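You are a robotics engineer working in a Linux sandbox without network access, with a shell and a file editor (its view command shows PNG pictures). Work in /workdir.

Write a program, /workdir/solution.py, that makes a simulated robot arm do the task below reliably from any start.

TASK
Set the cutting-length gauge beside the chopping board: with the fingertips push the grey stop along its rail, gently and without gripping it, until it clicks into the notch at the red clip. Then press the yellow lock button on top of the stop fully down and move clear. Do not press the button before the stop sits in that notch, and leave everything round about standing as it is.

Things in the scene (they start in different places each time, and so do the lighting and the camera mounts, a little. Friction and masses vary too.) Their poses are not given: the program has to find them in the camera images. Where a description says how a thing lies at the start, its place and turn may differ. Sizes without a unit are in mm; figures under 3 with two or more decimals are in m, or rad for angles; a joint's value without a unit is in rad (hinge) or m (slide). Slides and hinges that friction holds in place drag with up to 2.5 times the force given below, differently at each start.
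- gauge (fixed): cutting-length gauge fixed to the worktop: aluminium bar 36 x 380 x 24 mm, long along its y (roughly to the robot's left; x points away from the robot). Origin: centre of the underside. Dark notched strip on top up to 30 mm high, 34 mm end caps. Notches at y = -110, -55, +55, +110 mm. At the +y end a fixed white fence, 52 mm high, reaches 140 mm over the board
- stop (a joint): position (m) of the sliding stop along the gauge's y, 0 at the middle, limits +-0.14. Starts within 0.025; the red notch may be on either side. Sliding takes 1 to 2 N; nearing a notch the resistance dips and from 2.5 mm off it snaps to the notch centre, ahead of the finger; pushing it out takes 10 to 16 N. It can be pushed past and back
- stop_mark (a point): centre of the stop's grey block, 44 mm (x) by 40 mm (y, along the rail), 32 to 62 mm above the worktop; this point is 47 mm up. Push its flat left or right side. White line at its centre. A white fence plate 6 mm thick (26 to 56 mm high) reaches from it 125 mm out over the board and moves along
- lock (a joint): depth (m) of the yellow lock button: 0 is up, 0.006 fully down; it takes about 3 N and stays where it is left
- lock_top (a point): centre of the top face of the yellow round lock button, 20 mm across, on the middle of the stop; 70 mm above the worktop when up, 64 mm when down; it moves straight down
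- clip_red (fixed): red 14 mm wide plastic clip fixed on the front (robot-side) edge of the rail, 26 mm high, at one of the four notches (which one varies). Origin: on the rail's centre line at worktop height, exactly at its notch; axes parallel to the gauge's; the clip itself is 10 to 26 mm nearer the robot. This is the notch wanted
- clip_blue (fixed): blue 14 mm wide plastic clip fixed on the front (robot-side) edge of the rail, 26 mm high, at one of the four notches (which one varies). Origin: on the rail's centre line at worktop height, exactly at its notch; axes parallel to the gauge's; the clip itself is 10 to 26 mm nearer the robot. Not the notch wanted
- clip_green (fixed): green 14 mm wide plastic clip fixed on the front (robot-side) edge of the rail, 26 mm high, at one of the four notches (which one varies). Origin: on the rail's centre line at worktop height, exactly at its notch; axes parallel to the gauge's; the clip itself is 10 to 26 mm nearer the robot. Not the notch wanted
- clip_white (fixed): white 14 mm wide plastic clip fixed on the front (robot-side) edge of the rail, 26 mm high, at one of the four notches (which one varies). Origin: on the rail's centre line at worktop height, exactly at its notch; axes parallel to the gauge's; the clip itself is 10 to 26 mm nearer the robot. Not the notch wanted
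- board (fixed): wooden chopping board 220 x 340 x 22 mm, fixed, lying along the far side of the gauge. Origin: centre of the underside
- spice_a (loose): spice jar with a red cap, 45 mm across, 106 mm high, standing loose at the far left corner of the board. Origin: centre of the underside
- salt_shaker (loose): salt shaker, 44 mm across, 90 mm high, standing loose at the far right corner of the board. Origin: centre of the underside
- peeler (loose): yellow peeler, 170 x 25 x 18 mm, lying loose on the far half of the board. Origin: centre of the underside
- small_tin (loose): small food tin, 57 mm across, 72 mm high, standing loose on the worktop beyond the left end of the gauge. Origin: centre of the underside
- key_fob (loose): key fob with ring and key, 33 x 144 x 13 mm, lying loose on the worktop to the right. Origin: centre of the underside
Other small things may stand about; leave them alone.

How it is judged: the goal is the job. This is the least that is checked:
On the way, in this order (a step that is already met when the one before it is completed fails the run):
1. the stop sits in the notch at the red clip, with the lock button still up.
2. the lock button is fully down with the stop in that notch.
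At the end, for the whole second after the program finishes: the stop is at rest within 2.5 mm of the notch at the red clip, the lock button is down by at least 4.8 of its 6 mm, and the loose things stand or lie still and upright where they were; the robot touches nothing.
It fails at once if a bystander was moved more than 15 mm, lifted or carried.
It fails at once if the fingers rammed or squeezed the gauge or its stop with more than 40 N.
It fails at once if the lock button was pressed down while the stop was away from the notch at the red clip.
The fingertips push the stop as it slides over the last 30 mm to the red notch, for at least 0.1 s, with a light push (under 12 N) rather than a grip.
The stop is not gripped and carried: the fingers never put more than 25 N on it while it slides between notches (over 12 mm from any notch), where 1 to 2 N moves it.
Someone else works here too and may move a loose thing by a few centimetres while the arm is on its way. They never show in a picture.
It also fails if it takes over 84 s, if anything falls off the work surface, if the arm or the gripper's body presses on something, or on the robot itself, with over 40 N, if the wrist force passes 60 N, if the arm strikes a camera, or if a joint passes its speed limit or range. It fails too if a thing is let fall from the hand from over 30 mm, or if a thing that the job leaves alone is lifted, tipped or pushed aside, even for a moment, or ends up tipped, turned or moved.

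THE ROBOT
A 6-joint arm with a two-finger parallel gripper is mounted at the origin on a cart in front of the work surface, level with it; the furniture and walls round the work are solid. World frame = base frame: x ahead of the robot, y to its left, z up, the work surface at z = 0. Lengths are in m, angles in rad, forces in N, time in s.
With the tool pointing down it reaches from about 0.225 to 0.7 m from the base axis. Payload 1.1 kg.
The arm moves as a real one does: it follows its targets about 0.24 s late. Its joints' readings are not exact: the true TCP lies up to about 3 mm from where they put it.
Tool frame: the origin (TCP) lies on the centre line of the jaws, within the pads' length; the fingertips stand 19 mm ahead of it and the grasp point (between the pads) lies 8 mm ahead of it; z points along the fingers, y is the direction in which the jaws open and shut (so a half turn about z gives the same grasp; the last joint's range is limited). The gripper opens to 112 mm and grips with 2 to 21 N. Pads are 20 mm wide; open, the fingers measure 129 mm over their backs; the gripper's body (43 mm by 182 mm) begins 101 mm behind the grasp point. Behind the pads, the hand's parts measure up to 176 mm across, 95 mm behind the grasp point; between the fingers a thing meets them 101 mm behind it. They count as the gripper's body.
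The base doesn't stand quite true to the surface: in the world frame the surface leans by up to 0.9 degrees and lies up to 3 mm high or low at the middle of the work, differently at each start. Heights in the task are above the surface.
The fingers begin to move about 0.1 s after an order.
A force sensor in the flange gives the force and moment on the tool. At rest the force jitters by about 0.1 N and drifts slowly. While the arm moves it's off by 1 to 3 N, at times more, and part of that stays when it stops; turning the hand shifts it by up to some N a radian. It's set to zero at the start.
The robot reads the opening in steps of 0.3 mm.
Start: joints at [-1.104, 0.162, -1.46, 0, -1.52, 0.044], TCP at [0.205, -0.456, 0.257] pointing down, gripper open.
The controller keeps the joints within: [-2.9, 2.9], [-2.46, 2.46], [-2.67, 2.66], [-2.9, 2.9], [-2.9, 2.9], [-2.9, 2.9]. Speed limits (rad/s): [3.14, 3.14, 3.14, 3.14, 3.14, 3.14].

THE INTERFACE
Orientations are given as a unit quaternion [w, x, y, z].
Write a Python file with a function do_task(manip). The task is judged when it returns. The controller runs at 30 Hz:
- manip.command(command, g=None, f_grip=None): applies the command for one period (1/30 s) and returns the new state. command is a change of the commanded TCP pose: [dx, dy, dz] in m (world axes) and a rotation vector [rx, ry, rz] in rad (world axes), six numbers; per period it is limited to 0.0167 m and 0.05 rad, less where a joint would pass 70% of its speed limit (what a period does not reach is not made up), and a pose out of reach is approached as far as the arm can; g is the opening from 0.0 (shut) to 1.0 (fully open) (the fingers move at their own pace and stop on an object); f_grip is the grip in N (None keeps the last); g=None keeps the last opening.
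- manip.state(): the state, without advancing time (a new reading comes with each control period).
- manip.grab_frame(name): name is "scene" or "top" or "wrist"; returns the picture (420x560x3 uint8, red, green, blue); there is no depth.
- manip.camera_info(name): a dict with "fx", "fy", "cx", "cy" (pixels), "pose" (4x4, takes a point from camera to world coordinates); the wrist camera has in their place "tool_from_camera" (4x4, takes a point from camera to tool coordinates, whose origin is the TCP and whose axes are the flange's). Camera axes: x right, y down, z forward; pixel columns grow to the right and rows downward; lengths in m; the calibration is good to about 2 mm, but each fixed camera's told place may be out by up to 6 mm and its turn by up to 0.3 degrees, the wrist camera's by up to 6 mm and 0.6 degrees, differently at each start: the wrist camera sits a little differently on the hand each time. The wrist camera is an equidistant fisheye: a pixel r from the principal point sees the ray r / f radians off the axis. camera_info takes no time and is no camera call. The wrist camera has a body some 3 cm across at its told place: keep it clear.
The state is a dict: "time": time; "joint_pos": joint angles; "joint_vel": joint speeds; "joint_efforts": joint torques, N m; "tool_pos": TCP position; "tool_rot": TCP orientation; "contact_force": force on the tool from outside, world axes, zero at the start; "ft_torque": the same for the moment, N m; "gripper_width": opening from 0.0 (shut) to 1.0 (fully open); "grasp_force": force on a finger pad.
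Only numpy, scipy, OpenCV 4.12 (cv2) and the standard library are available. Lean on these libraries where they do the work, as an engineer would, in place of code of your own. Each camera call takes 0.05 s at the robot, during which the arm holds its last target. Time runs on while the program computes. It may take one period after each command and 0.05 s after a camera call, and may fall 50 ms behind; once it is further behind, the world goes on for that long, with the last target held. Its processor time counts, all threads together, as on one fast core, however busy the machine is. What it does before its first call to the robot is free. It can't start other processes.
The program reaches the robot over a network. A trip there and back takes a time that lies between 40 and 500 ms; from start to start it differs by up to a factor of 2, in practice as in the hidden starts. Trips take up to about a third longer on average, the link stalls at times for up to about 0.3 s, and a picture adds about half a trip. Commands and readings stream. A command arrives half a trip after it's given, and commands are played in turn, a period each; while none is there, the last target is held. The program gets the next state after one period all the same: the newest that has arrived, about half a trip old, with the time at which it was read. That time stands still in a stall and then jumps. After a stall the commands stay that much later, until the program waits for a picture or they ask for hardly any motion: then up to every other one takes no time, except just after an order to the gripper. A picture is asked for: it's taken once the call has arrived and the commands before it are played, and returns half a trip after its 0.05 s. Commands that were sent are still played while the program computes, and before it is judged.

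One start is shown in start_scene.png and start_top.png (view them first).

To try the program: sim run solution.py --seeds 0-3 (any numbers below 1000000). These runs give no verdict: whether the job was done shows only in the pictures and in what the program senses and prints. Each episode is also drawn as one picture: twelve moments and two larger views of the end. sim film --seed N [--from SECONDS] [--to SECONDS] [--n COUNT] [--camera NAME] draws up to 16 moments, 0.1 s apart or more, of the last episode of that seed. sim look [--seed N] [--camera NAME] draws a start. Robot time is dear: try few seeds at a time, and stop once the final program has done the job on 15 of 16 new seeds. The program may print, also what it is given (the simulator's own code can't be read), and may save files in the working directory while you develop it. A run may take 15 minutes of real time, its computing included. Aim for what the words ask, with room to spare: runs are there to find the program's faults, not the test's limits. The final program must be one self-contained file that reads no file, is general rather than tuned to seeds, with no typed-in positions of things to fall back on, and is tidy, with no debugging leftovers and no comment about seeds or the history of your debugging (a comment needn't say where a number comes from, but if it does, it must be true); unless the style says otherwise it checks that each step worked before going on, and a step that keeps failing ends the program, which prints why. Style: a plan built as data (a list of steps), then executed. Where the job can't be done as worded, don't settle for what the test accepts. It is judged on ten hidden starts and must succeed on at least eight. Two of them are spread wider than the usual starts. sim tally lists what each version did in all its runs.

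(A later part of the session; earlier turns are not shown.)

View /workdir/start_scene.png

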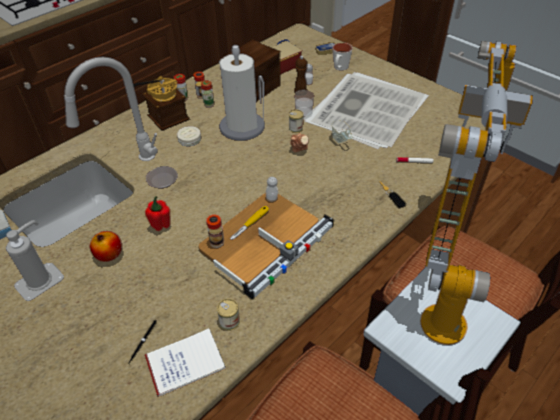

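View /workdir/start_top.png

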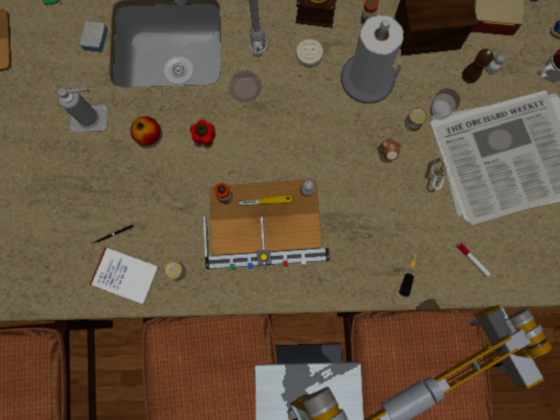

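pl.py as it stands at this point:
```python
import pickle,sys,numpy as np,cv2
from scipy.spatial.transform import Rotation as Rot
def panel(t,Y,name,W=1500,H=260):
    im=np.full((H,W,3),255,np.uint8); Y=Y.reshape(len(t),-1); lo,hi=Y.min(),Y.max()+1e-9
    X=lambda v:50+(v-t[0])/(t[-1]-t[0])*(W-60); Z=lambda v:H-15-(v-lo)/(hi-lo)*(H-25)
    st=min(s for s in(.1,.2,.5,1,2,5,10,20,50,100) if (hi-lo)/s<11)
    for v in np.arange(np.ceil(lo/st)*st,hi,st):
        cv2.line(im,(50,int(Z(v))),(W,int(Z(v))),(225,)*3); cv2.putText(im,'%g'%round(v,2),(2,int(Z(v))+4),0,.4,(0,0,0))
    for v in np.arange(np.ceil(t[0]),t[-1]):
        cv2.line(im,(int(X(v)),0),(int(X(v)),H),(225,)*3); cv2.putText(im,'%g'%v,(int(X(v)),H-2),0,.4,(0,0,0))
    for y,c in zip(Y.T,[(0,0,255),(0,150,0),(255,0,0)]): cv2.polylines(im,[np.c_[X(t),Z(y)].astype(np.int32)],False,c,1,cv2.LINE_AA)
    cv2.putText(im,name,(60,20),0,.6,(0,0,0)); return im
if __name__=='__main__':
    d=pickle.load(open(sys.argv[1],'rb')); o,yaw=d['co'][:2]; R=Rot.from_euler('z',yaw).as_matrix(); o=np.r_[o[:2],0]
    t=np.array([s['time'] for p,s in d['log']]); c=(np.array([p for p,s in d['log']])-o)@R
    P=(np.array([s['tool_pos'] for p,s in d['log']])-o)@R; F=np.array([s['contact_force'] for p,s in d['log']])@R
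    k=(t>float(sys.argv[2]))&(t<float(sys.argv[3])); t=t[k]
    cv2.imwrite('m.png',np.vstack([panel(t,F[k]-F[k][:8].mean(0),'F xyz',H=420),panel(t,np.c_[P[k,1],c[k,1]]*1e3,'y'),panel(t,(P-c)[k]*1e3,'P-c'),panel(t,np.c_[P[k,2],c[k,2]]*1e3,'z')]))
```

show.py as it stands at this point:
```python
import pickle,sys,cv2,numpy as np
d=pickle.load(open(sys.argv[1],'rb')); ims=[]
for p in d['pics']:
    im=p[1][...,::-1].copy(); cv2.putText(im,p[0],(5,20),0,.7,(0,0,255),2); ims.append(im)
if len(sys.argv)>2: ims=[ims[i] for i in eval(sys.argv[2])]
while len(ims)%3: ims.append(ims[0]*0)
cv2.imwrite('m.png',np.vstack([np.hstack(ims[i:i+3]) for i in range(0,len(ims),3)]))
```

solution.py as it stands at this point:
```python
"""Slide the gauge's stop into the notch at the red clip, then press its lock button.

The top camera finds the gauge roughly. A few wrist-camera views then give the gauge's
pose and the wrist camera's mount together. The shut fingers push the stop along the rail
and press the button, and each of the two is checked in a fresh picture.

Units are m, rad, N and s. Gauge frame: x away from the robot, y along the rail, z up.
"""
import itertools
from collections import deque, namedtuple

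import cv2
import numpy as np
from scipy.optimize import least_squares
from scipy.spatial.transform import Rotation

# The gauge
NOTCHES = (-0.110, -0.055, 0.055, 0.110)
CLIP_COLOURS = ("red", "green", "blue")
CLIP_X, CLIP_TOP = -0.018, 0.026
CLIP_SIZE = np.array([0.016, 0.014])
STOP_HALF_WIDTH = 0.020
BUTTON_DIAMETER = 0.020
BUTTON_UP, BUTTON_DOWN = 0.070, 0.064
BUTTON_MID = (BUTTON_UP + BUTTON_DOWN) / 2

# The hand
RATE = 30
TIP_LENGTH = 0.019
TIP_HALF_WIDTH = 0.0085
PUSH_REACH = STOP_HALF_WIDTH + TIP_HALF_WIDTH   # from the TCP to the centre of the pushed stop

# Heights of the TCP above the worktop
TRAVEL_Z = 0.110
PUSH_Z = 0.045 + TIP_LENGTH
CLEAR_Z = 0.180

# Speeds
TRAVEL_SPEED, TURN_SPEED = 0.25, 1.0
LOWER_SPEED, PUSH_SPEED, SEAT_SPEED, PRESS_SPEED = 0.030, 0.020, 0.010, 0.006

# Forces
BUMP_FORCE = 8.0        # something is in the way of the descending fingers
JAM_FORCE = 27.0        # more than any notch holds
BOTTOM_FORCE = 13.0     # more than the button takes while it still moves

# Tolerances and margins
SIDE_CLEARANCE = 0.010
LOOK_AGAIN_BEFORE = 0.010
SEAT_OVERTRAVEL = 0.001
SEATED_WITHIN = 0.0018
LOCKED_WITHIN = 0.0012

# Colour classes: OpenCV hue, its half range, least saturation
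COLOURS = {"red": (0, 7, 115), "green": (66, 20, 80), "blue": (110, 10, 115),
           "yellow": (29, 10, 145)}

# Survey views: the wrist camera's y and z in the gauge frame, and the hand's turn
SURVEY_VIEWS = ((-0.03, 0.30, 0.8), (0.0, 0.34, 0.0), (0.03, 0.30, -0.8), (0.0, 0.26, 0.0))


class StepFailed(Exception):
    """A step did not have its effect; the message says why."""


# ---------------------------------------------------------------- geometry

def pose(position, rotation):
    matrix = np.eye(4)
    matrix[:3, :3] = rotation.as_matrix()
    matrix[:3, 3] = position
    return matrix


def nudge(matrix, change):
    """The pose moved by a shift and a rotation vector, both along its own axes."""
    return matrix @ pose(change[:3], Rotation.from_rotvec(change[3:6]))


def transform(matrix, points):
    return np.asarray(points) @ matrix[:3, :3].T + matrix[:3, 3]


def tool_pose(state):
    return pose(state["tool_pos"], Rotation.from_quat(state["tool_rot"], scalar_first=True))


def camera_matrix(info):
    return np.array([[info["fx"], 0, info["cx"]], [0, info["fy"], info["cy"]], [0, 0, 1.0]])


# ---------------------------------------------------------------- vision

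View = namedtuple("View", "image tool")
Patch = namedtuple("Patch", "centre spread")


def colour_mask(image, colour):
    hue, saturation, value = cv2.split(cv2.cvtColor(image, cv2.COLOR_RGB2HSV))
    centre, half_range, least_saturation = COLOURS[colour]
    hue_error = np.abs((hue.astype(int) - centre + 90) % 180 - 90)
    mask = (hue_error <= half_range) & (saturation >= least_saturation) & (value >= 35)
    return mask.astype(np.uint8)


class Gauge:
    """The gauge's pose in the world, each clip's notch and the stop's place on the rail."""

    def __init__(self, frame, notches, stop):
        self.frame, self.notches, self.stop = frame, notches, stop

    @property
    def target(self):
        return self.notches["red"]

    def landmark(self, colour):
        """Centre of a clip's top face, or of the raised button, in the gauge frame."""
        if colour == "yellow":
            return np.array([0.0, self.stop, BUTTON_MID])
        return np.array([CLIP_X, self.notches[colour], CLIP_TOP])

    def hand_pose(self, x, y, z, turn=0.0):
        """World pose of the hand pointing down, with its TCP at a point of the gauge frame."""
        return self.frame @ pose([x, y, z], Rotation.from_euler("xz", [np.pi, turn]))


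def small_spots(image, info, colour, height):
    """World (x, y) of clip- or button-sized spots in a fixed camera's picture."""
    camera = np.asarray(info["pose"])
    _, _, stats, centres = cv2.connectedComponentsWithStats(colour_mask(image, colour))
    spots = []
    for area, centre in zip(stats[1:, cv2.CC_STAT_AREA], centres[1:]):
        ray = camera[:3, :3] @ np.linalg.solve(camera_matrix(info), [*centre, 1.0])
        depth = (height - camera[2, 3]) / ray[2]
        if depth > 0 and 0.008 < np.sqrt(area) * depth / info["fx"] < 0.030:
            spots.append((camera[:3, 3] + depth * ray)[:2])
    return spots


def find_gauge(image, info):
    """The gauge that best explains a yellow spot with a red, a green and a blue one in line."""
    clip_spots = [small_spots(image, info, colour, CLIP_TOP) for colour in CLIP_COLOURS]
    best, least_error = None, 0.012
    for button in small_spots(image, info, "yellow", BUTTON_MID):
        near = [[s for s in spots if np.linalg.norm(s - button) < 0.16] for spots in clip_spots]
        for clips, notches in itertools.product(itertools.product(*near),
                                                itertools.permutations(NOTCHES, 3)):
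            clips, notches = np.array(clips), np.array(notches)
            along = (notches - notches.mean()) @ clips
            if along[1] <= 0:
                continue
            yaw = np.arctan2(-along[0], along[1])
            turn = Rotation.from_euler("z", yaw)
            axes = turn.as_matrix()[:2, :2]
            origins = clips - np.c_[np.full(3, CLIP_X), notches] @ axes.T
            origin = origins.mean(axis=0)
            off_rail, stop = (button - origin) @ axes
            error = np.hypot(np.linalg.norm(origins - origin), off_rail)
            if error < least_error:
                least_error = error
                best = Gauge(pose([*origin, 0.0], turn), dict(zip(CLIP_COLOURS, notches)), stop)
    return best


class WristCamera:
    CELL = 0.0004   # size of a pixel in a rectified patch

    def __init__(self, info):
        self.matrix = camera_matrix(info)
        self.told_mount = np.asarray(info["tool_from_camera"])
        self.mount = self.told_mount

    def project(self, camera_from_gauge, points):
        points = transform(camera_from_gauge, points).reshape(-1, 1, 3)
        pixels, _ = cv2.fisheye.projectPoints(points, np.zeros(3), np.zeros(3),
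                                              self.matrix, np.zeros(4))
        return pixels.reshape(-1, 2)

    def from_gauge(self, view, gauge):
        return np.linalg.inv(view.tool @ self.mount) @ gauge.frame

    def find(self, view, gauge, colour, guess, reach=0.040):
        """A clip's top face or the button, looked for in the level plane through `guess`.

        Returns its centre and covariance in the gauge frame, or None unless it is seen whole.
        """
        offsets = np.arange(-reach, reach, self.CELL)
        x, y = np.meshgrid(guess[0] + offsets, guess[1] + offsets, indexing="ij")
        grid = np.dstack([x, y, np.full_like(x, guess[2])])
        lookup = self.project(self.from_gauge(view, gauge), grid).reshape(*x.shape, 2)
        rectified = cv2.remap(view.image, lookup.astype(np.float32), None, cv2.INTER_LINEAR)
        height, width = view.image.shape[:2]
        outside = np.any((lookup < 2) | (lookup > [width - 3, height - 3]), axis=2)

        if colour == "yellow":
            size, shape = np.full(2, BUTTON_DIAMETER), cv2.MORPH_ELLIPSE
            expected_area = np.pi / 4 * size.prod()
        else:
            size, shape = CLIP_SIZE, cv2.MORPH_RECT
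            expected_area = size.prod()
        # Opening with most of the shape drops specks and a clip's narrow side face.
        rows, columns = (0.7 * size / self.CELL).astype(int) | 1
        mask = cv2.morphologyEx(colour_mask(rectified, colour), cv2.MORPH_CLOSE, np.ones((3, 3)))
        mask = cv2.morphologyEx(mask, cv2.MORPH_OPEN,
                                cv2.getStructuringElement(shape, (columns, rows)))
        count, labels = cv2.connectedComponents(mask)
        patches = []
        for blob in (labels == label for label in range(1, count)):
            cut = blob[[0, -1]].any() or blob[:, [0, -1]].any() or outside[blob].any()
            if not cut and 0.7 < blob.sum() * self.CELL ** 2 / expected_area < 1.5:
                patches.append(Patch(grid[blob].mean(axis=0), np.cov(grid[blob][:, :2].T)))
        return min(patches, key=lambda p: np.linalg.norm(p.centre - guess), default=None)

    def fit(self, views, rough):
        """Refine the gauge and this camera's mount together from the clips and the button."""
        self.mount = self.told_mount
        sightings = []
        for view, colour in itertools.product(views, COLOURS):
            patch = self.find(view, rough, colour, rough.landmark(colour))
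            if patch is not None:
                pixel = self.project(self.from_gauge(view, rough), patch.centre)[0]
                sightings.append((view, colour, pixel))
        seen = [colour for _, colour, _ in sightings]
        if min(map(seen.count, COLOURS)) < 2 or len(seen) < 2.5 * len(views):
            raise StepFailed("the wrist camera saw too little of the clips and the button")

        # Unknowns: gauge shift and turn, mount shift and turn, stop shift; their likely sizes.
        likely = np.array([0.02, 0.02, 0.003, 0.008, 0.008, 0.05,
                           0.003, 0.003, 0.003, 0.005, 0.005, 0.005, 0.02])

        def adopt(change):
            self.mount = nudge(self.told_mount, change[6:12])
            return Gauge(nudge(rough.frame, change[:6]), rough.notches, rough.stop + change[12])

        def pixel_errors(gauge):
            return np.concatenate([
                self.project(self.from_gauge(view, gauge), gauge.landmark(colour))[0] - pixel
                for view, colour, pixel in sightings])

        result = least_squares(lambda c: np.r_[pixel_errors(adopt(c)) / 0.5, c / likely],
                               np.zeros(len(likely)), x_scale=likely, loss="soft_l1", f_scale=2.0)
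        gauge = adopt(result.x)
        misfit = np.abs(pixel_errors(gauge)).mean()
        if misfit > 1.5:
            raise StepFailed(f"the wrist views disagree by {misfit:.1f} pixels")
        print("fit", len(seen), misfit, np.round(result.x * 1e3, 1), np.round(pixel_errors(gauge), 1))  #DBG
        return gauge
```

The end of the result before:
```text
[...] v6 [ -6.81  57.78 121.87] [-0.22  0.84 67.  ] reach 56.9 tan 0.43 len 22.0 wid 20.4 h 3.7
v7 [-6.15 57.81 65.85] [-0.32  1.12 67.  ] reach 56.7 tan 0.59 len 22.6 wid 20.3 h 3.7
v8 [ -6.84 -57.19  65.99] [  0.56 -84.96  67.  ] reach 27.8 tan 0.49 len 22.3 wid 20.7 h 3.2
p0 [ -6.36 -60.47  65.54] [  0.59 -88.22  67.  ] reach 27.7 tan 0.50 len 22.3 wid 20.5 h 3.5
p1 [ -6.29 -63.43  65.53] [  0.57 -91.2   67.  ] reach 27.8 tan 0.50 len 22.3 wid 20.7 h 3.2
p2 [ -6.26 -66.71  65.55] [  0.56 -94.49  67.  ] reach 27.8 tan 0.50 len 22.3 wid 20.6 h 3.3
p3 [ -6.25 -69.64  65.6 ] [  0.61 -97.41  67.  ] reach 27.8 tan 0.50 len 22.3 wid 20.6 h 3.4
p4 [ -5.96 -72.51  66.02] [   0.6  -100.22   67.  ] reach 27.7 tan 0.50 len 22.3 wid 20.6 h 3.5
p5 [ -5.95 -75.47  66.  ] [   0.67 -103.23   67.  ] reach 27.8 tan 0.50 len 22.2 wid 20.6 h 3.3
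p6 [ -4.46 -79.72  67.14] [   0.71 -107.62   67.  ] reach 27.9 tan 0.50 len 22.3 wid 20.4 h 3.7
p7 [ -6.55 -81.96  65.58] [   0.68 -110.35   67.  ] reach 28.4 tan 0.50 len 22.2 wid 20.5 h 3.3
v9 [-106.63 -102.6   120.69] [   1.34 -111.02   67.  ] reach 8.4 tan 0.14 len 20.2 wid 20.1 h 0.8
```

```bash
cd /workdir; python3 - <<'E'
s=open('solution.py').read()
s=s.replace("SURVEY_VIEWS = ((-0.03, 0.30, 0.8), (0.0, 0.34, 0.0), (0.03, 0.30, -0.8), (0.0, 0.26, 0.0))",
"SURVEY_VIEWS = ((0.0, 0.35, 0.0), (0.02, 0.29, 0.9), (-0.02, 0.29, -0.9), (0.0, 0.265, 0.0))")
s=s.replace("JAM_FORCE = 27.0 ","JAM_FORCE = 26.0 ")
s=s.replace('''guess, reach=0.040):''','''guess, reach=(0.040, 0.040)):''')
s=s.replace('''        offsets = np.arange(-reach, reach, self.CELL)
        x, y = np.meshgrid(guess[0] + offsets, guess[1] + offsets, indexing="ij")
''','''        x, y = np.meshgrid(guess[0] + np.arange(-reach[0], reach[0], self.CELL),
                           guess[1] + np.arange(-reach[1], reach[1], self.CELL), indexing="ij")
''')
s+='''

# ---------------------------------------------------------------- motion

class Arm:
    """Streams straight-line moves and keeps track of the commanded pose."""

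    def __init__(self, manip):
        self.manip = manip
        self.readings = deque([manip.state()], maxlen=8)
        self.goal = self.pose

    @property
    def pose(self):
        return tool_pose(self.readings[-1])

    def force(self, count=3):
        return np.median([state["contact_force"] for state in self.readings][-count:], axis=0)

    def send(self, goal):
        """Command one period, with the fingers shut."""
        turn = Rotation.from_matrix(goal[:3, :3] @ self.goal[:3, :3].T).as_rotvec()
        self.readings.append(self.manip.command(np.r_[goal[:3, 3] - self.goal[:3, 3], turn], g=0.0))
        self.goal = goal

    def move(self, goal, speed=TRAVEL_SPEED, until=lambda: False):
        """Move in a straight line, easing in and out. True if `until` ended the move early."""
        start = self.goal
        between = np.linalg.inv(start) @ goal
        change = np.r_[between[:3, 3], Rotation.from_matrix(between[:3, :3]).as_rotvec()]
        duration = max(np.linalg.norm(change[:3]) / speed, np.linalg.norm(change[3:]) / TURN_SPEED)
        periods = int(duration * RATE) + 1
        rates = np.convolve(np.ones(periods), np.ones(min(periods, 10)))
        for share in np.cumsum(rates) / rates.sum():
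            self.send(nudge(start, share * change))
            if until():
                return True
        return False

    def move_guarded(self, goal, speed, limit, unloaded):
        """Move until the force against the motion passes `limit`. True if it did."""
        direction = goal[:3, 3] - self.goal[:3, 3]
        direction /= max(np.linalg.norm(direction), 1e-9)
        return self.move(goal, speed, lambda: (unloaded - self.force()) @ direction > limit)

    def settle(self):
        """Hold the goal until fresh readings show the arm at rest."""
        for period in range(3 * RATE):
            self.send(self.goal)
            first, last = self.readings[2 - len(self.readings)], self.readings[-1]
            if (period >= 0.55 * RATE and last["time"] - first["time"] > 0.1
                    and np.linalg.norm(last["tool_pos"] - first["tool_pos"]) < 0.0003):
                return

    def unloaded_force(self):
        """The force sensor's reading with the arm at rest and touching nothing."""
        self.settle()
        return self.force(count=5)

    def look(self):
        """A wrist picture taken at rest, with the hand's pose."""
        for _ in range(3):
            self.settle()
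            before = self.pose
            image = self.manip.grab_frame("wrist")
            self.readings.append(self.manip.state())
            if np.linalg.norm(self.pose[:3, 3] - before[:3, 3]) < 0.001:
                return View(image, self.pose)
        raise StepFailed("the arm does not come to rest for a picture")

    def rise_to(self, height):
        goal = self.goal.copy()
        goal[2, 3] = max(goal[2, 3], height)
        self.move(goal, speed=0.10)


# ---------------------------------------------------------------- the steps

class Job:
    def __init__(self, manip):
        self.manip = manip
        self.arm = Arm(manip)
        self.camera = WristCamera(manip.camera_info("wrist"))
        self.gauge = None

    def hand_position(self):
        """The measured TCP in the gauge frame."""
        return (np.linalg.inv(self.gauge.frame) @ self.arm.pose)[:3, 3]

    def look_from(self, y, z, turn=0.0):
        """A picture with the wrist camera above the line of the clips."""
        hand = self.gauge.hand_pose(CLIP_X, y, z, turn)
        self.arm.move(nudge(hand, np.r_[-self.camera.mount[:3, 3], 0, 0, 0]))
        return self.arm.look()

    def find_button(self, view):
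        """Find the button anywhere along the rail and note the stop's place."""
        patch = self.camera.find(view, self.gauge, "yellow", np.array([0, 0, BUTTON_MID]),
                                 reach=(0.022, 0.160))
        if patch is None:
            raise StepFailed("the lock button is not to be seen on the rail")
        self.gauge.stop = patch.centre[1]
        print("button", np.round(patch.centre * 1e3, 1), "hand", np.round(self.hand_position() * 1e3, 1), "t %.1f" % self.arm.readings[-1]["time"])  #DBG
        return patch

    def measure_stop(self):
        self.find_button(self.look_from(self.gauge.stop, INSPECT_Z))

    def is_seated(self):
        return abs(self.gauge.stop - self.gauge.target) < SEATED_WITHIN

    def require_seated(self):
        if not self.is_seated():
            raise StepFailed(f"the stop is {1000 * (self.gauge.stop - self.gauge.target):+.1f} mm "
                             "from the red notch")

    def locate_gauge(self):
        self.gauge = find_gauge(self.manip.grab_frame("top"), self.manip.camera_info("top"))

    def check_located(self):
        if self.gauge is None:
            raise StepFailed("no line of clips with a yellow button in the top picture")

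    def survey_gauge(self):
        views = []
        for y, z, turn in SURVEY_VIEWS:
            views.append(self.look_from(y, z, turn))
            self.arm.goal = views[-1].tool   # at rest in free space the arm is at its goal
        self.gauge = self.camera.fit(views, self.gauge)

    def check_shut(self):
        if self.arm.readings[-1]["gripper_width"] > 0.02:
            raise StepFailed("the fingers have not shut")

    def push_stop(self):
        arm, gauge = self.arm, self.gauge
        self.measure_stop()
        if self.is_seated():
            return
        way = np.sign(gauge.target - gauge.stop)

        beside = gauge.stop - way * (PUSH_REACH + SIDE_CLEARANCE)
        arm.move(gauge.hand_pose(0, beside, TRAVEL_Z))
        unloaded = arm.unloaded_force()
        if arm.move_guarded(gauge.hand_pose(0, beside, PUSH_Z), LOWER_SPEED, BUMP_FORCE, unloaded):
            raise StepFailed("the fingers met something on the way down beside the stop")
        unloaded = arm.unloaded_force()

        def push_to(y, speed):
            if arm.move_guarded(gauge.hand_pose(0, y, PUSH_Z), speed, JAM_FORCE, unloaded):
                arm.move(gauge.hand_pose(0, self.hand_position()[1] - way * 0.010, PUSH_Z))
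                raise StepFailed("the stop is jammed")

        seated_y = gauge.target - way * PUSH_REACH
        if abs(gauge.target - gauge.stop) > LOOK_AGAIN_BEFORE:
            push_to(seated_y - way * LOOK_AGAIN_BEFORE, PUSH_SPEED)
            self.find_button(arm.look())
            seen_y = self.hand_position()[1] + gauge.target - gauge.stop
            if abs(seen_y - seated_y) > 0.006:
                raise StepFailed("the stop is not where the fingers should have pushed it")
            seated_y = seen_y
        push_to(seated_y + way * SEAT_OVERTRAVEL, SEAT_SPEED)
        arm.settle()
        gauge.stop = gauge.target
        arm.move(gauge.hand_pose(0, seated_y - way * SIDE_CLEARANCE, PUSH_Z), LOWER_SPEED)
        arm.move(gauge.hand_pose(0, seated_y - way * SIDE_CLEARANCE, TRAVEL_Z), speed=0.10)

    def check_seated(self):
        self.measure_stop()
        self.require_seated()

    def press_button(self):
        arm, gauge = self.arm, self.gauge
        self.require_seated()
        self.dbg()  #DBG
        arm.move(gauge.hand_pose(0, gauge.stop, TRAVEL_Z))
        arm.move(gauge.hand_pose(0, gauge.stop, BUTTON_UP + TIP_LENGTH + 0.010), LOWER_SPEED)
        deepest = gauge.hand_pose(0, gauge.stop, BUTTON_DOWN + TIP_LENGTH - 0.020)
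        bottomed = arm.move_guarded(deepest, PRESS_SPEED, BOTTOM_FORCE, arm.unloaded_force())
        arm.move(gauge.hand_pose(0, gauge.stop, TRAVEL_Z), speed=0.06)
        if not bottomed:
            raise StepFailed("the fingertips felt no end to the button's travel")

    def dbg(self):  #DBG
        g = self.gauge  #DBG
        self.arm.move(g.hand_pose(0, g.stop - np.sign(g.stop) * 0.10, TRAVEL_Z)); self.find_button(self.arm.look())  #DBG

    def check_locked(self):
        self.dbg()  #DBG
        self.check_seated()

    def move_clear(self):
        self.arm.move(self.gauge.hand_pose(-0.080, self.gauge.stop, CLEAR_Z))
        self.arm.settle()

    def check_clear(self):
        if self.hand_position()[2] < TRAVEL_Z:
            raise StepFailed("the hand is still low over the gauge")


Step = namedtuple("Step", "name act check")

PLAN = [
    Step("find the gauge", Job.locate_gauge, Job.check_located),
    Step("survey the gauge with the fingers shut", Job.survey_gauge, Job.check_shut),
    Step("push the stop into the red notch", Job.push_stop, Job.check_seated),
    Step("press the lock button", Job.press_button, Job.check_locked),
    Step("move clear", Job.move_clear, Job.check_clear),
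]


def run_step(job, step):
    """Do a step and check it, trying again from a safe height. True if it worked."""
    for attempt in range(1, ATTEMPTS + 1):
        try:
            step.act(job)
            step.check(job)
            return True
        except StepFailed as reason:
            print(f"{step.name}: attempt {attempt} failed: {reason}")
            job.arm.rise_to(TRAVEL_Z)
    return False


def do_task(manip):
    job = Job(manip)
    for step in PLAN:
        if not run_step(job, step):
            print(f"Giving up: could not {step.name}.")
            return
        print(f"{step.name}: done")
'''
s=s.replace("CLEAR_Z = 0.180\n","CLEAR_Z = 0.180\nINSPECT_Z = 0.265   # of the wrist camera, not the TCP\n")
s=s.replace("LOCKED_WITHIN = 0.0012\n","LOCKED_WITHIN = 0.0012\nATTEMPTS = 3\n")
open('solution.py','w').write(s)
E
cat > wrap.txt <<'E'


import pickle as _pk
class _Rec:
    def __init__(s,m): s.m=m; s.log=[]; s.pics=[]; s.top=None; s.job=None
    def command(s,*a,**k):
        st=s.m.command(*a,**k); s.log.append((s.job.arm.goal[:3,3].copy(),st)); return st
    def state(s): return s.m.state()
    def camera_info(s,n): return s.m.camera_info(n)
    def grab_frame(s,n):
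        im=s.m.grab_frame(n); st=s.m.state()
        if n=='top': s.top=im
        else: s.pics.append(('%.1f'%st['time'],im,st))
        return im
_do=do_task; _init=Job.__init__
def _i(self,m): _init(self,m); m.job=self
Job.__init__=_i
def do_task(m):
    r=_Rec(m)
    try: _do(r)
    finally:
        g=r.job.gauge; ci={c:m.camera_info(c) for c in('top','wrist')}; name='d/r_%d.pkl'%int(ci['top']['fx']*1000); print(name,g and g.notches)
        _pk.dump(dict(top=r.top,ci=ci,pics=r.pics,log=r.log,g=g and (g.frame,g.notches,g.stop),mount=r.job.camera.mount,co=g and (g.frame[:3,3],np.arctan2(g.frame[1,0],g.frame[0,0]))),open(name,'wb'))
E
cat solution.py wrap.txt > dev.py; sim run dev.py --seeds 2-3
```

```text
seed 2: ran (46.78 s, 0.13 s of it while the program computed)
  peaks (forces smoothed over 0.04 s; joint_speed as a share of its limit): {'wrist_N': 20.57, 'joint_speed': 0.35}
  printed:
    find the gauge: done
    fit 16 0.1385255717535725 [-1.4 -2.2 -0.8  2.4  7.4 -9.2 -1.9 -5.2 -2.3 -0.4 -1.8 -0.6 -0.2] [ 0.   0.3 -0.  -0.1 -0.1  0.2 -0.1  0.4  0.2 -0.   0.  -0.2 -0.1 -0.
     -0.1 -0.1 -0.1 -0.2 -0.  -0.2 -0.2  0.3  0.2 -0.2  0.2 -0.2  0.2  0.1
      0.   0.  -0.1  0.2]
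    survey the gauge with the fingers shut: done
    button [ 0.2  0.5 67. ] hand [-1.024e+02 -1.000e-01  1.088e+02] t 14.1
    button [  0.8 -43.9  67. ] hand [ -0.3 -16.5  64. ] t 22.6
    button [  0.8 -56.   67. ] hand [-102.2  -55.8  108.8] t 28.4
    push the stop into the red notch: done
    button [  0.  -53.7  67. ] hand [ -0.3  43.9 110. ] t 30.6
    button [  1.  -52.3  67. ] hand [ -0.3  46.2 110. ] t 40.4
    button [  0.5 -55.9  67. ] hand [-102.4  -53.2  108.8] t 43.6
    press the lock button: done
    move clear: done
    d/r_540959.pkl {'red': np.float64(-0.055), 'green': np.float64(0.11), 'blue': np.float64(0.055)}
seed 3: ran (47.22 s, 0.07 s of it while the program computed)
  peaks (forces smoothed over 0.04 s; joint_speed as a share of its limit): {'wrist_N': 18.62, 'joint_speed': 0.36}
  printed:
    find the gauge: done
    fit 16 0.11679406365711076 [ 5.6  5.5 -0.7  4.  -2.2 -8.5 -1.3 -1.  -1.1  0.1  3.9  0.7  0.3] [-0.1  0.1  0.1  0.1  0.1  0.1  0.1  0.1  0.1 -0.3  0.  -0.1  0.2  0.1
      0.  -0.1 -0.1 -0.2  0.4  0.1 -0.  -0.1 -0.2 -0.3 -0.1  0.   0.1  0.
     -0.1  0.2 -0.1  0.1]
    survey the gauge with the fingers shut: done
    button [-0.2 19.  67. ] hand [-98.4  18.2 108.4] t 14.4
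    button [-0.4 44.7 67. ] hand [-0.6 15.9 63.8] t 22.0
    button [-0.4 55.3 67. ] hand [-97.8  54.1 108.9] t 28.5
    push the stop into the red notch: done
    button [ 0.2 55.9 67. ] hand [-1.00e-01 -4.56e+01  1.10e+02] t 32.0
    button [ 1.2 54.1 67. ] hand [  0.2 -43.4 110. ] t 41.6
    button [-0.8 55.2 67. ] hand [-97.8  53.2 108.9] t 44.1
    press the lock button: done
    move clear: done
    d/r_540959.pkl {'red': np.float64(0.055), 'green': np.float64(0.11), 'blue': np.float64(-0.11)}
seed 2 drawn, picture: /workdir/pics/film_4_2.png
seed 3 drawn, picture: /workdir/pics/film_4_3.png
2 run
```

```bash
cd /workdir; sed -i "s/int(ci\['top'\]\['fx'\]\*1000)/int(abs(ci['top']['pose'][0][3])*1e6)/" wrap.txt; python3 pl.py d/r_540959.pkl 15 42; cp m.png m2.png; python3 show.py d/r_540959.pkl
```

View /workdir/m2.png

View /workdir/m.png

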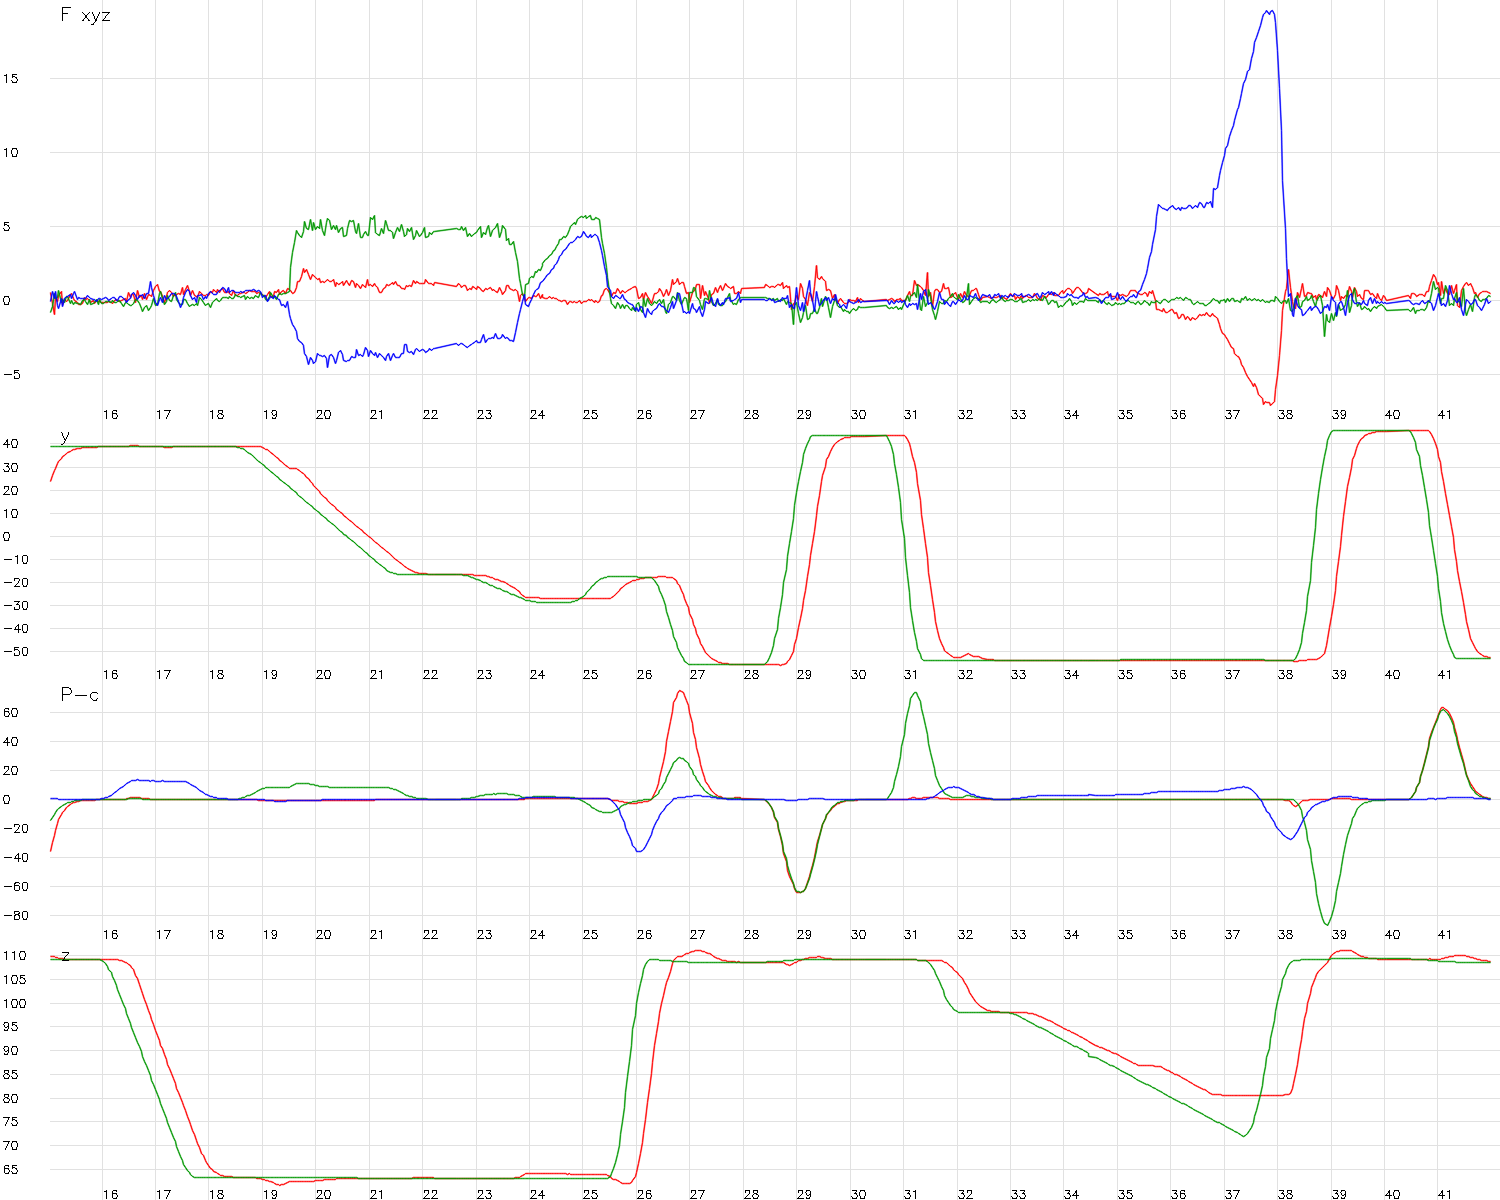

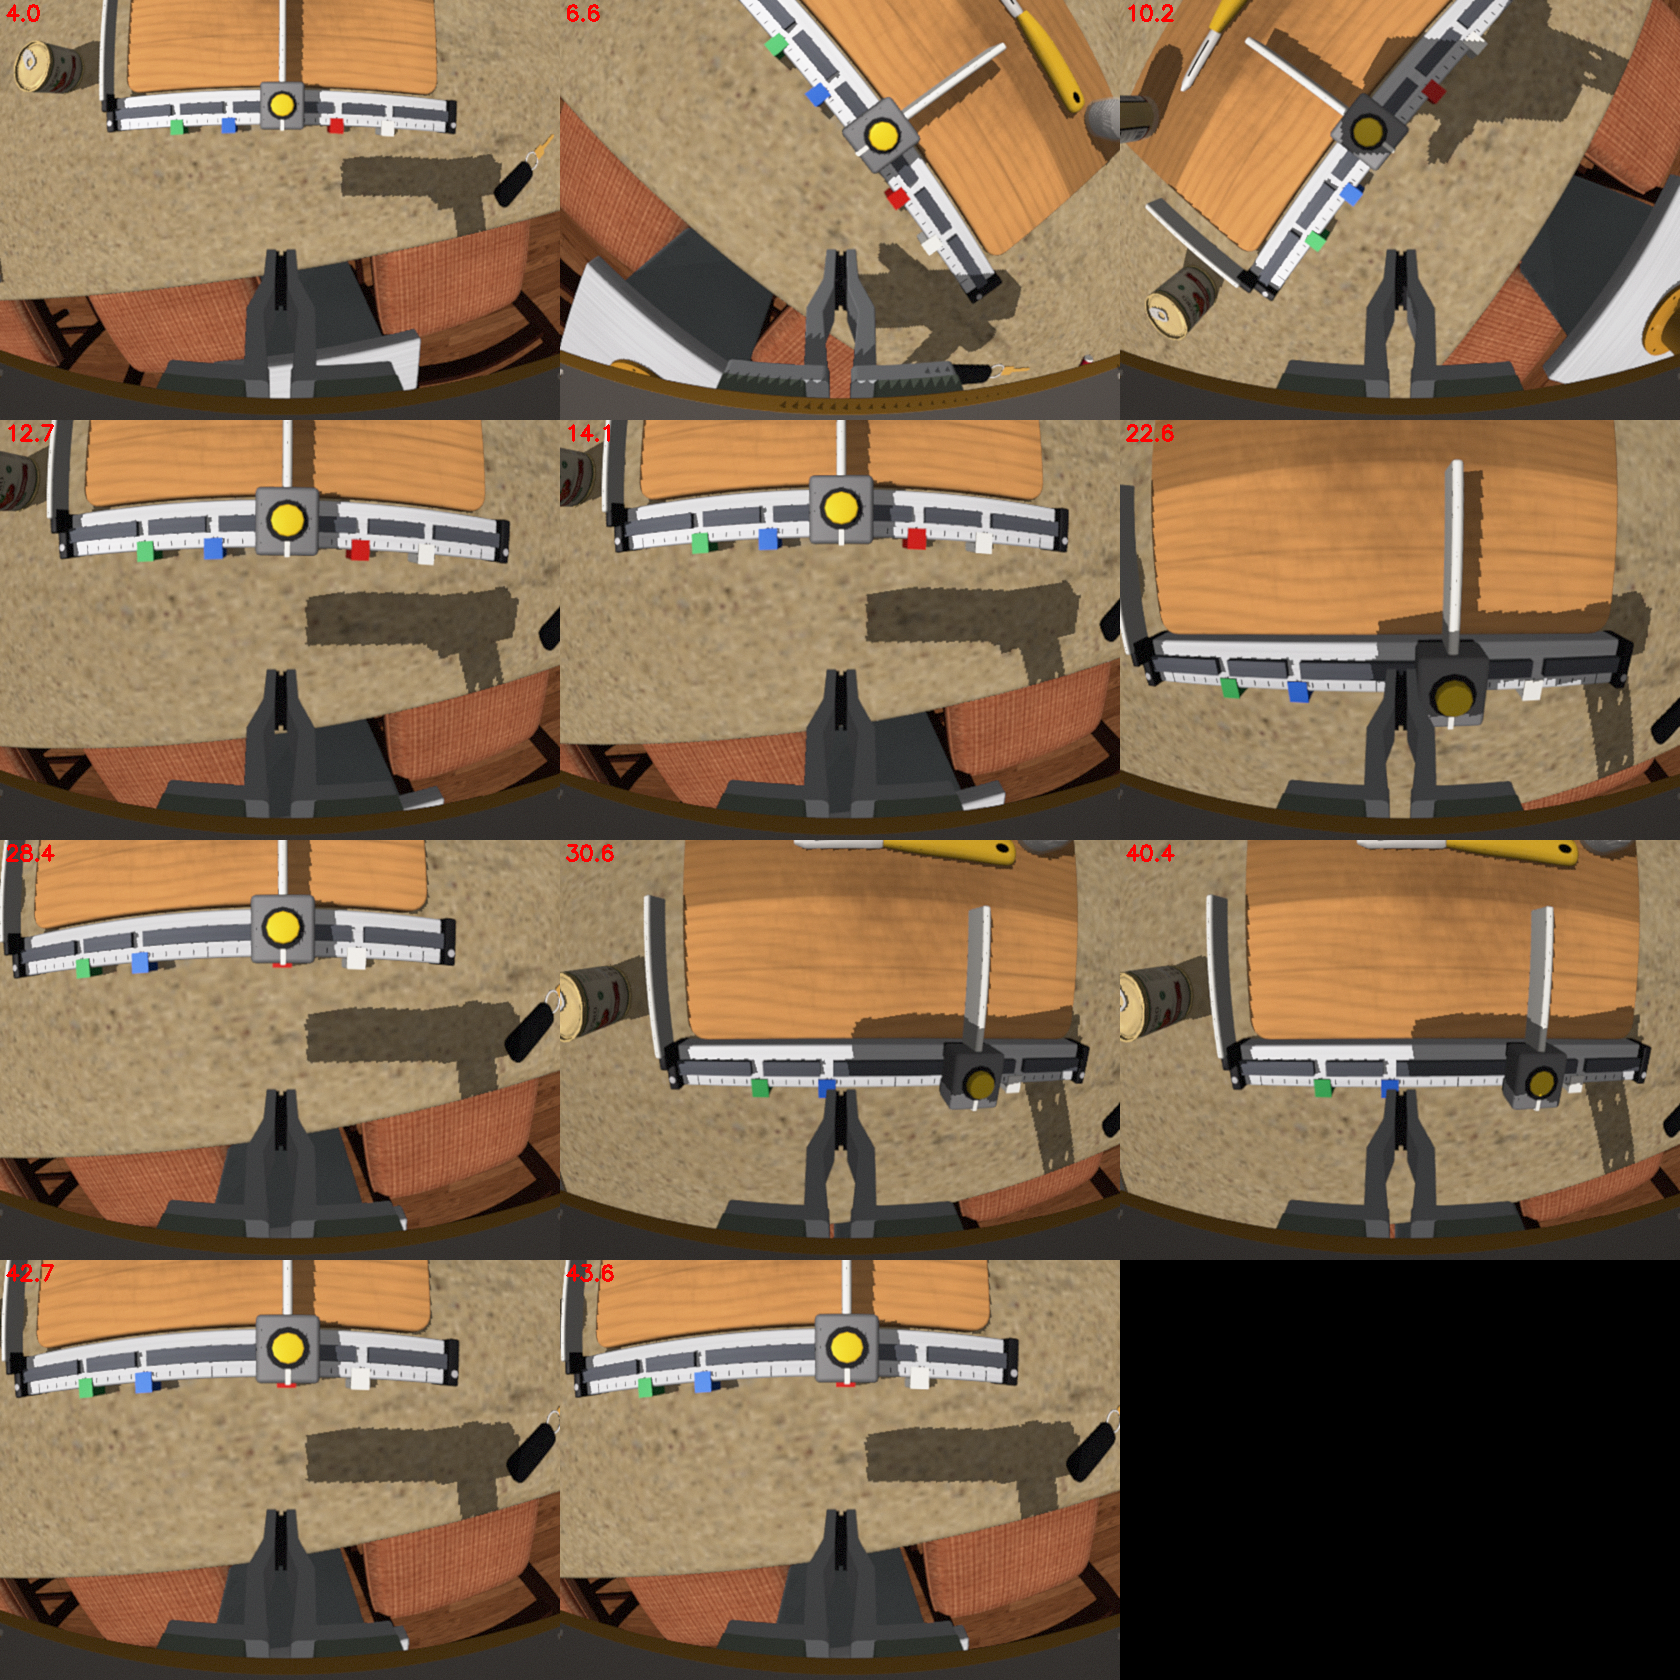

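```bash
cd /workdir; python3 - <<'E'
s=open('solution.py').read()
a=s.index("    def press_button(self):"); b=s.index("    def move_clear(self):")
s=s[:a]+'''    def press_button(self):
        arm, gauge = self.arm, self.gauge
        self.require_seated()
        arm.move(gauge.hand_pose(0, gauge.stop, TRAVEL_Z))
        arm.move(gauge.hand_pose(0, gauge.stop, BUTTON_UP + TIP_LENGTH + 0.010), LOWER_SPEED)
        unloaded = arm.unloaded_force()
        touch_height = self.hand_position()[2]

        def at_bottom():
            nonlocal touch_height
            load = (arm.force() - unloaded)[2]
            if load < TOUCH_FORCE:
                touch_height = self.hand_position()[2]
            return load > BOTTOM_FORCE

        deepest = gauge.hand_pose(0, gauge.stop, BUTTON_DOWN + TIP_LENGTH - 0.025)
        bottomed = arm.move(deepest, PRESS_SPEED, until=at_bottom)
        self.felt_heights += [touch_height, self.hand_position()[2]]
        print("felt", np.round(np.array(self.felt_heights) * 1e3, 1))  #DBG
        arm.move(gauge.hand_pose(0, gauge.stop, TRAVEL_Z), LIFT_SPEED)
        if not bottomed:
            raise StepFailed("the fingertips felt no end to the button's travel")

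    def check_locked(self):
        self.check_seated()
        travel = np.ptp(self.felt_heights)
        if travel < LOCKED_TRAVEL:
            raise StepFailed(f"the button has gone down only {1000 * travel:.1f} mm")
        print(f"The button went down {1000 * travel:.1f} mm; the stop is "
              f"{1000 * abs(self.gauge.stop - self.gauge.target):.1f} mm from the red notch.")

'''+s[b:]
s=s.replace("        self.gauge = None\n","        self.gauge = None\n        self.felt_heights = []   # of the TCP where the button was first felt and where it stopped\n")
s=s.replace("LOCKED_WITHIN = 0.0012","LOCKED_TRAVEL = 0.0052")
s=s.replace("SEAT_OVERTRAVEL = 0.001","SEAT_OVERTRAVEL = 0.0003")
s=s.replace("BOTTOM_FORCE = 13.0 ","TOUCH_FORCE = 1.6       # the fingertips are on the button\nBOTTOM_FORCE = 13.0 ")
s=s.replace("TRAVEL_SPEED, TURN_SPEED = 0.25, 1.0","TRAVEL_SPEED, LIFT_SPEED, TURN_SPEED = 0.25, 0.08, 1.0").replace("speed=0.10","LIFT_SPEED")
s=s.replace('Patch = namedtuple("Patch", "centre spread")\n','')
s=s.replace("Returns its centre and covariance in the gauge frame","Returns its centre in the gauge frame")
s=s.replace("        patches = []\n","        centres = []\n").replace("patches.append(Patch(grid[blob].mean(axis=0), np.cov(grid[blob][:, :2].T)))","centres.append(grid[blob].mean(axis=0))")
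s=s.replace("min(patches, key=lambda p: np.linalg.norm(p.centre - guess), default=None)","min(centres, key=lambda centre: np.linalg.norm(centre - guess), default=None)")
s=s.replace("patch = self.find(","centre = self.find(").replace("if patch is not None","if centre is not None").replace("patch.centre","centre")
s=s.replace('''        patch = self.camera.find(view, self.gauge, "yellow", np.array([0, 0, BUTTON_MID]),
                                 reach''','''        centre = self.camera.find(view, self.gauge, "yellow", np.array([0, 0, BUTTON_MID]),
                                  reach''').replace("if patch is None","if centre is None").replace("        return patch\n","")
s=s.replace(", np.round(pixel_errors(gauge), 1))  #DBG",")  #DBG")
open('solution.py','w').write(s)
E
mkdir -p tops; for s in $(seq 100 139); do f=$(sim look --seed $s --camera top | awk '{print $2}'); mv $f tops/$s.png; done
cat > t2.py <<'E'
import pickle,glob,time
from solution import *
import solution
np.set_printoptions(precision=3,suppress=True,linewidth=200)
ci=pickle.load(open('d/ex1.pkl','rb'))['ci']['top']; T=np.linalg.inv(ci['pose']); K=camera_matrix(ci); tiles=[]
for f in sorted(glob.glob('tops/*.png')):
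    im=cv2.imread(f)[...,::-1].copy(); t=time.time(); g=find_gauge(im,ci); t=time.time()-t
    if g is None: print(f,'NONE'); continue
    hsv=cv2.cvtColor(im,cv2.COLOR_RGB2HSV); o=[]
    for c in COLOURS:
        p=K@transform(T@g.frame,g.landmark(c)); u,v=np.round(p[:2]/p[2]).astype(int); o.append(hsv[v,u])
    print(f,'%.2f'%t,g.frame[:2,3],'%5.1f'%np.degrees(np.arctan2(g.frame[1,0],g.frame[0,0])),'%6.3f %6.3f'%(g.target,g.stop),*o,np.median(hsv[200:280,340:400],(0,1)))
    tile=im[150:290,170:370,::-1].copy(); cv2.putText(tile,'%d'%round(g.target*1e3),(2,14),0,.5,(255,255,255)); tiles.append(tile)
cv2.imwrite('m.png',np.vstack([np.hstack(tiles[i:i+8]) for i in range(0,len(tiles)-7,8)]))
E
python3 t2.py
```

View /workdir/m.png

```text
tops/100.png 0.04 [0.548 0.135] -13.0  0.055 -0.020 [  3 205 187] [ 65 148 153] [110 167 179] [ 30 244 182] [ 19. 108. 142.]
tops/101.png 0.04 [0.545 0.102]   0.3  0.055 -0.016 [  1 240 186] [ 69 199 133] [109 210 194] [ 30 255 187] [ 19.  99. 140.]
tops/102.png 0.04 [0.524 0.112]  -4.3  0.110  0.005 [  2 193 190] [ 67 166 143] [110 182 185] [ 26 255 225] [ 19.  93. 129.]
tops/103.png 0.04 [0.418 0.059]   8.1  0.110  0.009 [  1 212 185] [ 71 222 156] [107 197 184] [ 30 255 179] [ 20.  95. 139.]
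tops/104.png 0.04 [0.448 0.094] -10.0 -0.110 -0.005 [  2 221 196] [ 70 191 143] [108 217 188] [ 26 255 225] [ 20.  94. 134.]
tops/105.png 0.04 [0.535 0.193]   0.7 -0.110 -0.017 [  2 184 187] [ 69 183 176] [107 188 193] [ 30 255 185] [ 20.  98. 139.]
tops/106.png 0.04 [0.496 0.048]  -2.2  0.110  0.010 [  0 255 164] [ 72 255 119] [107 242 159] [ 25 255 191] [ 20.  96. 124.]
tops/107.png 0.05 [0.45  0.067]   6.1  0.055 -0.012 [  1 242 158] [ 71 216 137] [108 225 162] [ 30 255 154] [ 19.  99. 123.]
tops/108.png 0.05 [ 0.483 -0.012]  -6.0 -0.055 -0.018 [  1 251 180] [ 70 204 121] [108 207 177] [ 29 255 185] [ 21.  96. 118.]
tops/109.png 0.06 [0.5   0.051]  -6.5  0.055 -0.008 [  2 228 189] [ 70 186 136] [109 206 177] [ 30 255 190] [ 20.  95. 128.]
tops/110.png 0.06 [0.527 0.105]  -2.7  0.055  0.008 [  2 255 162] [ 69 229 107] [108 236 149] [ 24 255 180] [ 20. 103. 114.]
tops/111.png 0.04 [0.537 0.11 ]   4.4 -0.055  0.004 [  1 255 182] [ 71 237 115] [107 232 153] [ 24 255 199] [ 19. 109. 131.]
tops/112.png 0.04 [0.489 0.095] -12.3 -0.055  0.012 [  1 255 171] [ 71 234 121] [108 219 150] [ 27 255 177] [ 19. 103. 119.]
tops/113.png 0.04 [ 0.483 -0.056]   0.0  0.110  0.003 [  2 194 175] [ 68 160 139] [109 176 175] [ 29 243 171] [ 19.  97. 130.]
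tops/114.png 0.04 [ 0.475 -0.023]   3.7  0.110 -0.000 [  2 196 160] [ 70 204 155] [106 204 169] [ 30 255 158] [ 19. 103. 138.]
tops/115.png 0.04 [0.527 0.137]   6.8 -0.110 -0.011 [  2 216 164] [ 64 154 151] [110 143 160] [ 30 255 161] [ 20.  95. 131.]
tops/116.png 0.04 [0.495 0.091]   8.8  0.055 -0.004 [  3 204 179] [ 65 156 137] [109 172 181] [ 30 255 172] [ 19. 103. 140.]
tops/117.png 0.04 [0.524 0.041]  -6.2  0.110 -0.010 [  1 255 172] [ 70 215 146] [108 232 178] [ 25 255 213] [ 20.  96. 134.]
tops/118.png 0.04 [0.484 0.057]  -9.1  0.110 -0.011 [  1 235 162] [ 70 218 125] [109 227 157] [ 27 255 161] [ 19.  99. 119.]
tops/119.png 0.03 [0.443 0.123]  -8.6 -0.110  0.013 [  1 189 202] [ 68 169 161] [108 201 206] [ 30 192 194] [ 20.  91. 130.]
tops/120.png 0.03 [0.559 0.04 ]   3.3  0.110  0.017 [  1 207 185] [ 70 186 163] [107 202 187] [ 30 255 180] [ 20.  94. 143.]
tops/121.png 0.06 [0.519 0.035]   1.0 -0.055  0.013 [  2 220 169] [ 67 182 132] [111 188 156] [ 26 255 206] [ 20.  92. 122.]
tops/122.png 0.07 [ 0.487 -0.038]  -7.3 -0.110  0.016 [  2 210 177] [ 63 147 120] [110 178 166] [ 26 255 172] [ 19. 102. 122.]
tops/123.png 0.05 [ 0.444 -0.013]  -9.8  0.055 -0.025 [  1 255 197] [ 71 244 117] [108 229 109] [ 25 255 204] [ 19. 104. 131.]
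tops/124.png 0.04 [ 0.486 -0.002]   5.8 -0.110 -0.015 [  2 235 191] [ 69 195 156] [108 207 171] [ 30 255 209] [ 19. 101. 136.]
tops/125.png 0.04 [ 0.428 -0.011] -10.0 -0.110  0.010 [  3 206 166] [ 64 145 132] [111 175 173] [ 30 255 164] [ 19. 113. 131.]
tops/126.png 0.04 [0.512 0.048]  11.9 -0.110  0.005 [  2 255 180] [ 70 218 125] [108 224 154] [ 26 255 180] [ 20. 101. 126.]
tops/127.png 0.04 [0.504 0.078]   9.4 -0.055  0.005 [  2 223 176] [ 67 179 127] [110 194 150] [ 26 255 180] [ 20.  94. 113.]
tops/128.png 0.04 [0.565 0.143]  -2.0  0.055  0.008 [  2 244 191] [ 70 217 149] [108 227 173] [ 25 255 198] [ 20.  93. 135.]
tops/129.png 0.04 [ 0.443 -0.017]   7.1  0.055 -0.002 [  1 226 167] [ 69 198 121] [108 207 149] [ 26 255 177] [ 19. 102. 116.]
tops/130.png 0.04 [ 0.501 -0.012]  -2.2  0.110  0.005 [  2 201 170] [ 70 193 151] [108 192 171] [ 30 221 167] [ 20.  93. 135.]
tops/131.png 0.04 [0.457 0.063] -10.7  0.055 -0.018 [  1 228 163] [ 68 186 119] [108 205 157] [ 30 255 162] [ 19. 104. 117.]
tops/132.png 0.04 [0.48  0.057]   6.8 -0.110  0.012 [  1 248 112] [ 70 221  76] [107 231 157] [ 29 255 192] [ 19. 107. 130.]
tops/133.png 0.04 [0.545 0.08 ]   2.0  0.110 -0.017 [  3 241 166] [ 65 174 114] [111 190 158] [ 28 255 166] [ 19. 103. 130.]
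tops/134.png 0.04 [0.432 0.021]   6.2  0.110  0.011 [  1 255 194] [ 69 208 146] [110 179 179] [ 28 255 189] [ 19.  109.5 141. ]
tops/135.png 0.04 [0.439 0.114]   9.9  0.055 -0.004 [  4 247 194] [ 66 195 128] [109 195 152] [ 24 255 212] [ 18. 114. 131.]
tops/136.png 0.05 [ 0.496 -0.033]  -5.7 -0.110  0.014 [  3 209 170] [ 63 141 141] [109 166 166] [ 29 224 165] [ 19. 100. 135.]
tops/137.png 0.03 [0.488 0.023]   2.7 -0.110 -0.006 [  2 231 158] [ 69 201 142] [107 187 169] [ 31 255 158] [ 20. 104. 124.]
tops/138.png 0.04 [0.549 0.047]   9.4  0.110  0.001 [  3 214 182] [ 63 141 121] [111 172 169] [ 24 255 206] [ 19.  96. 129.]
tops/139.png 0.03 [0.473 0.001] -13.4  0.055  0.004 [  2 231 184] [ 68 176 139] [110 198 174] [ 26 255 189] [ 19.  98. 128.]
```

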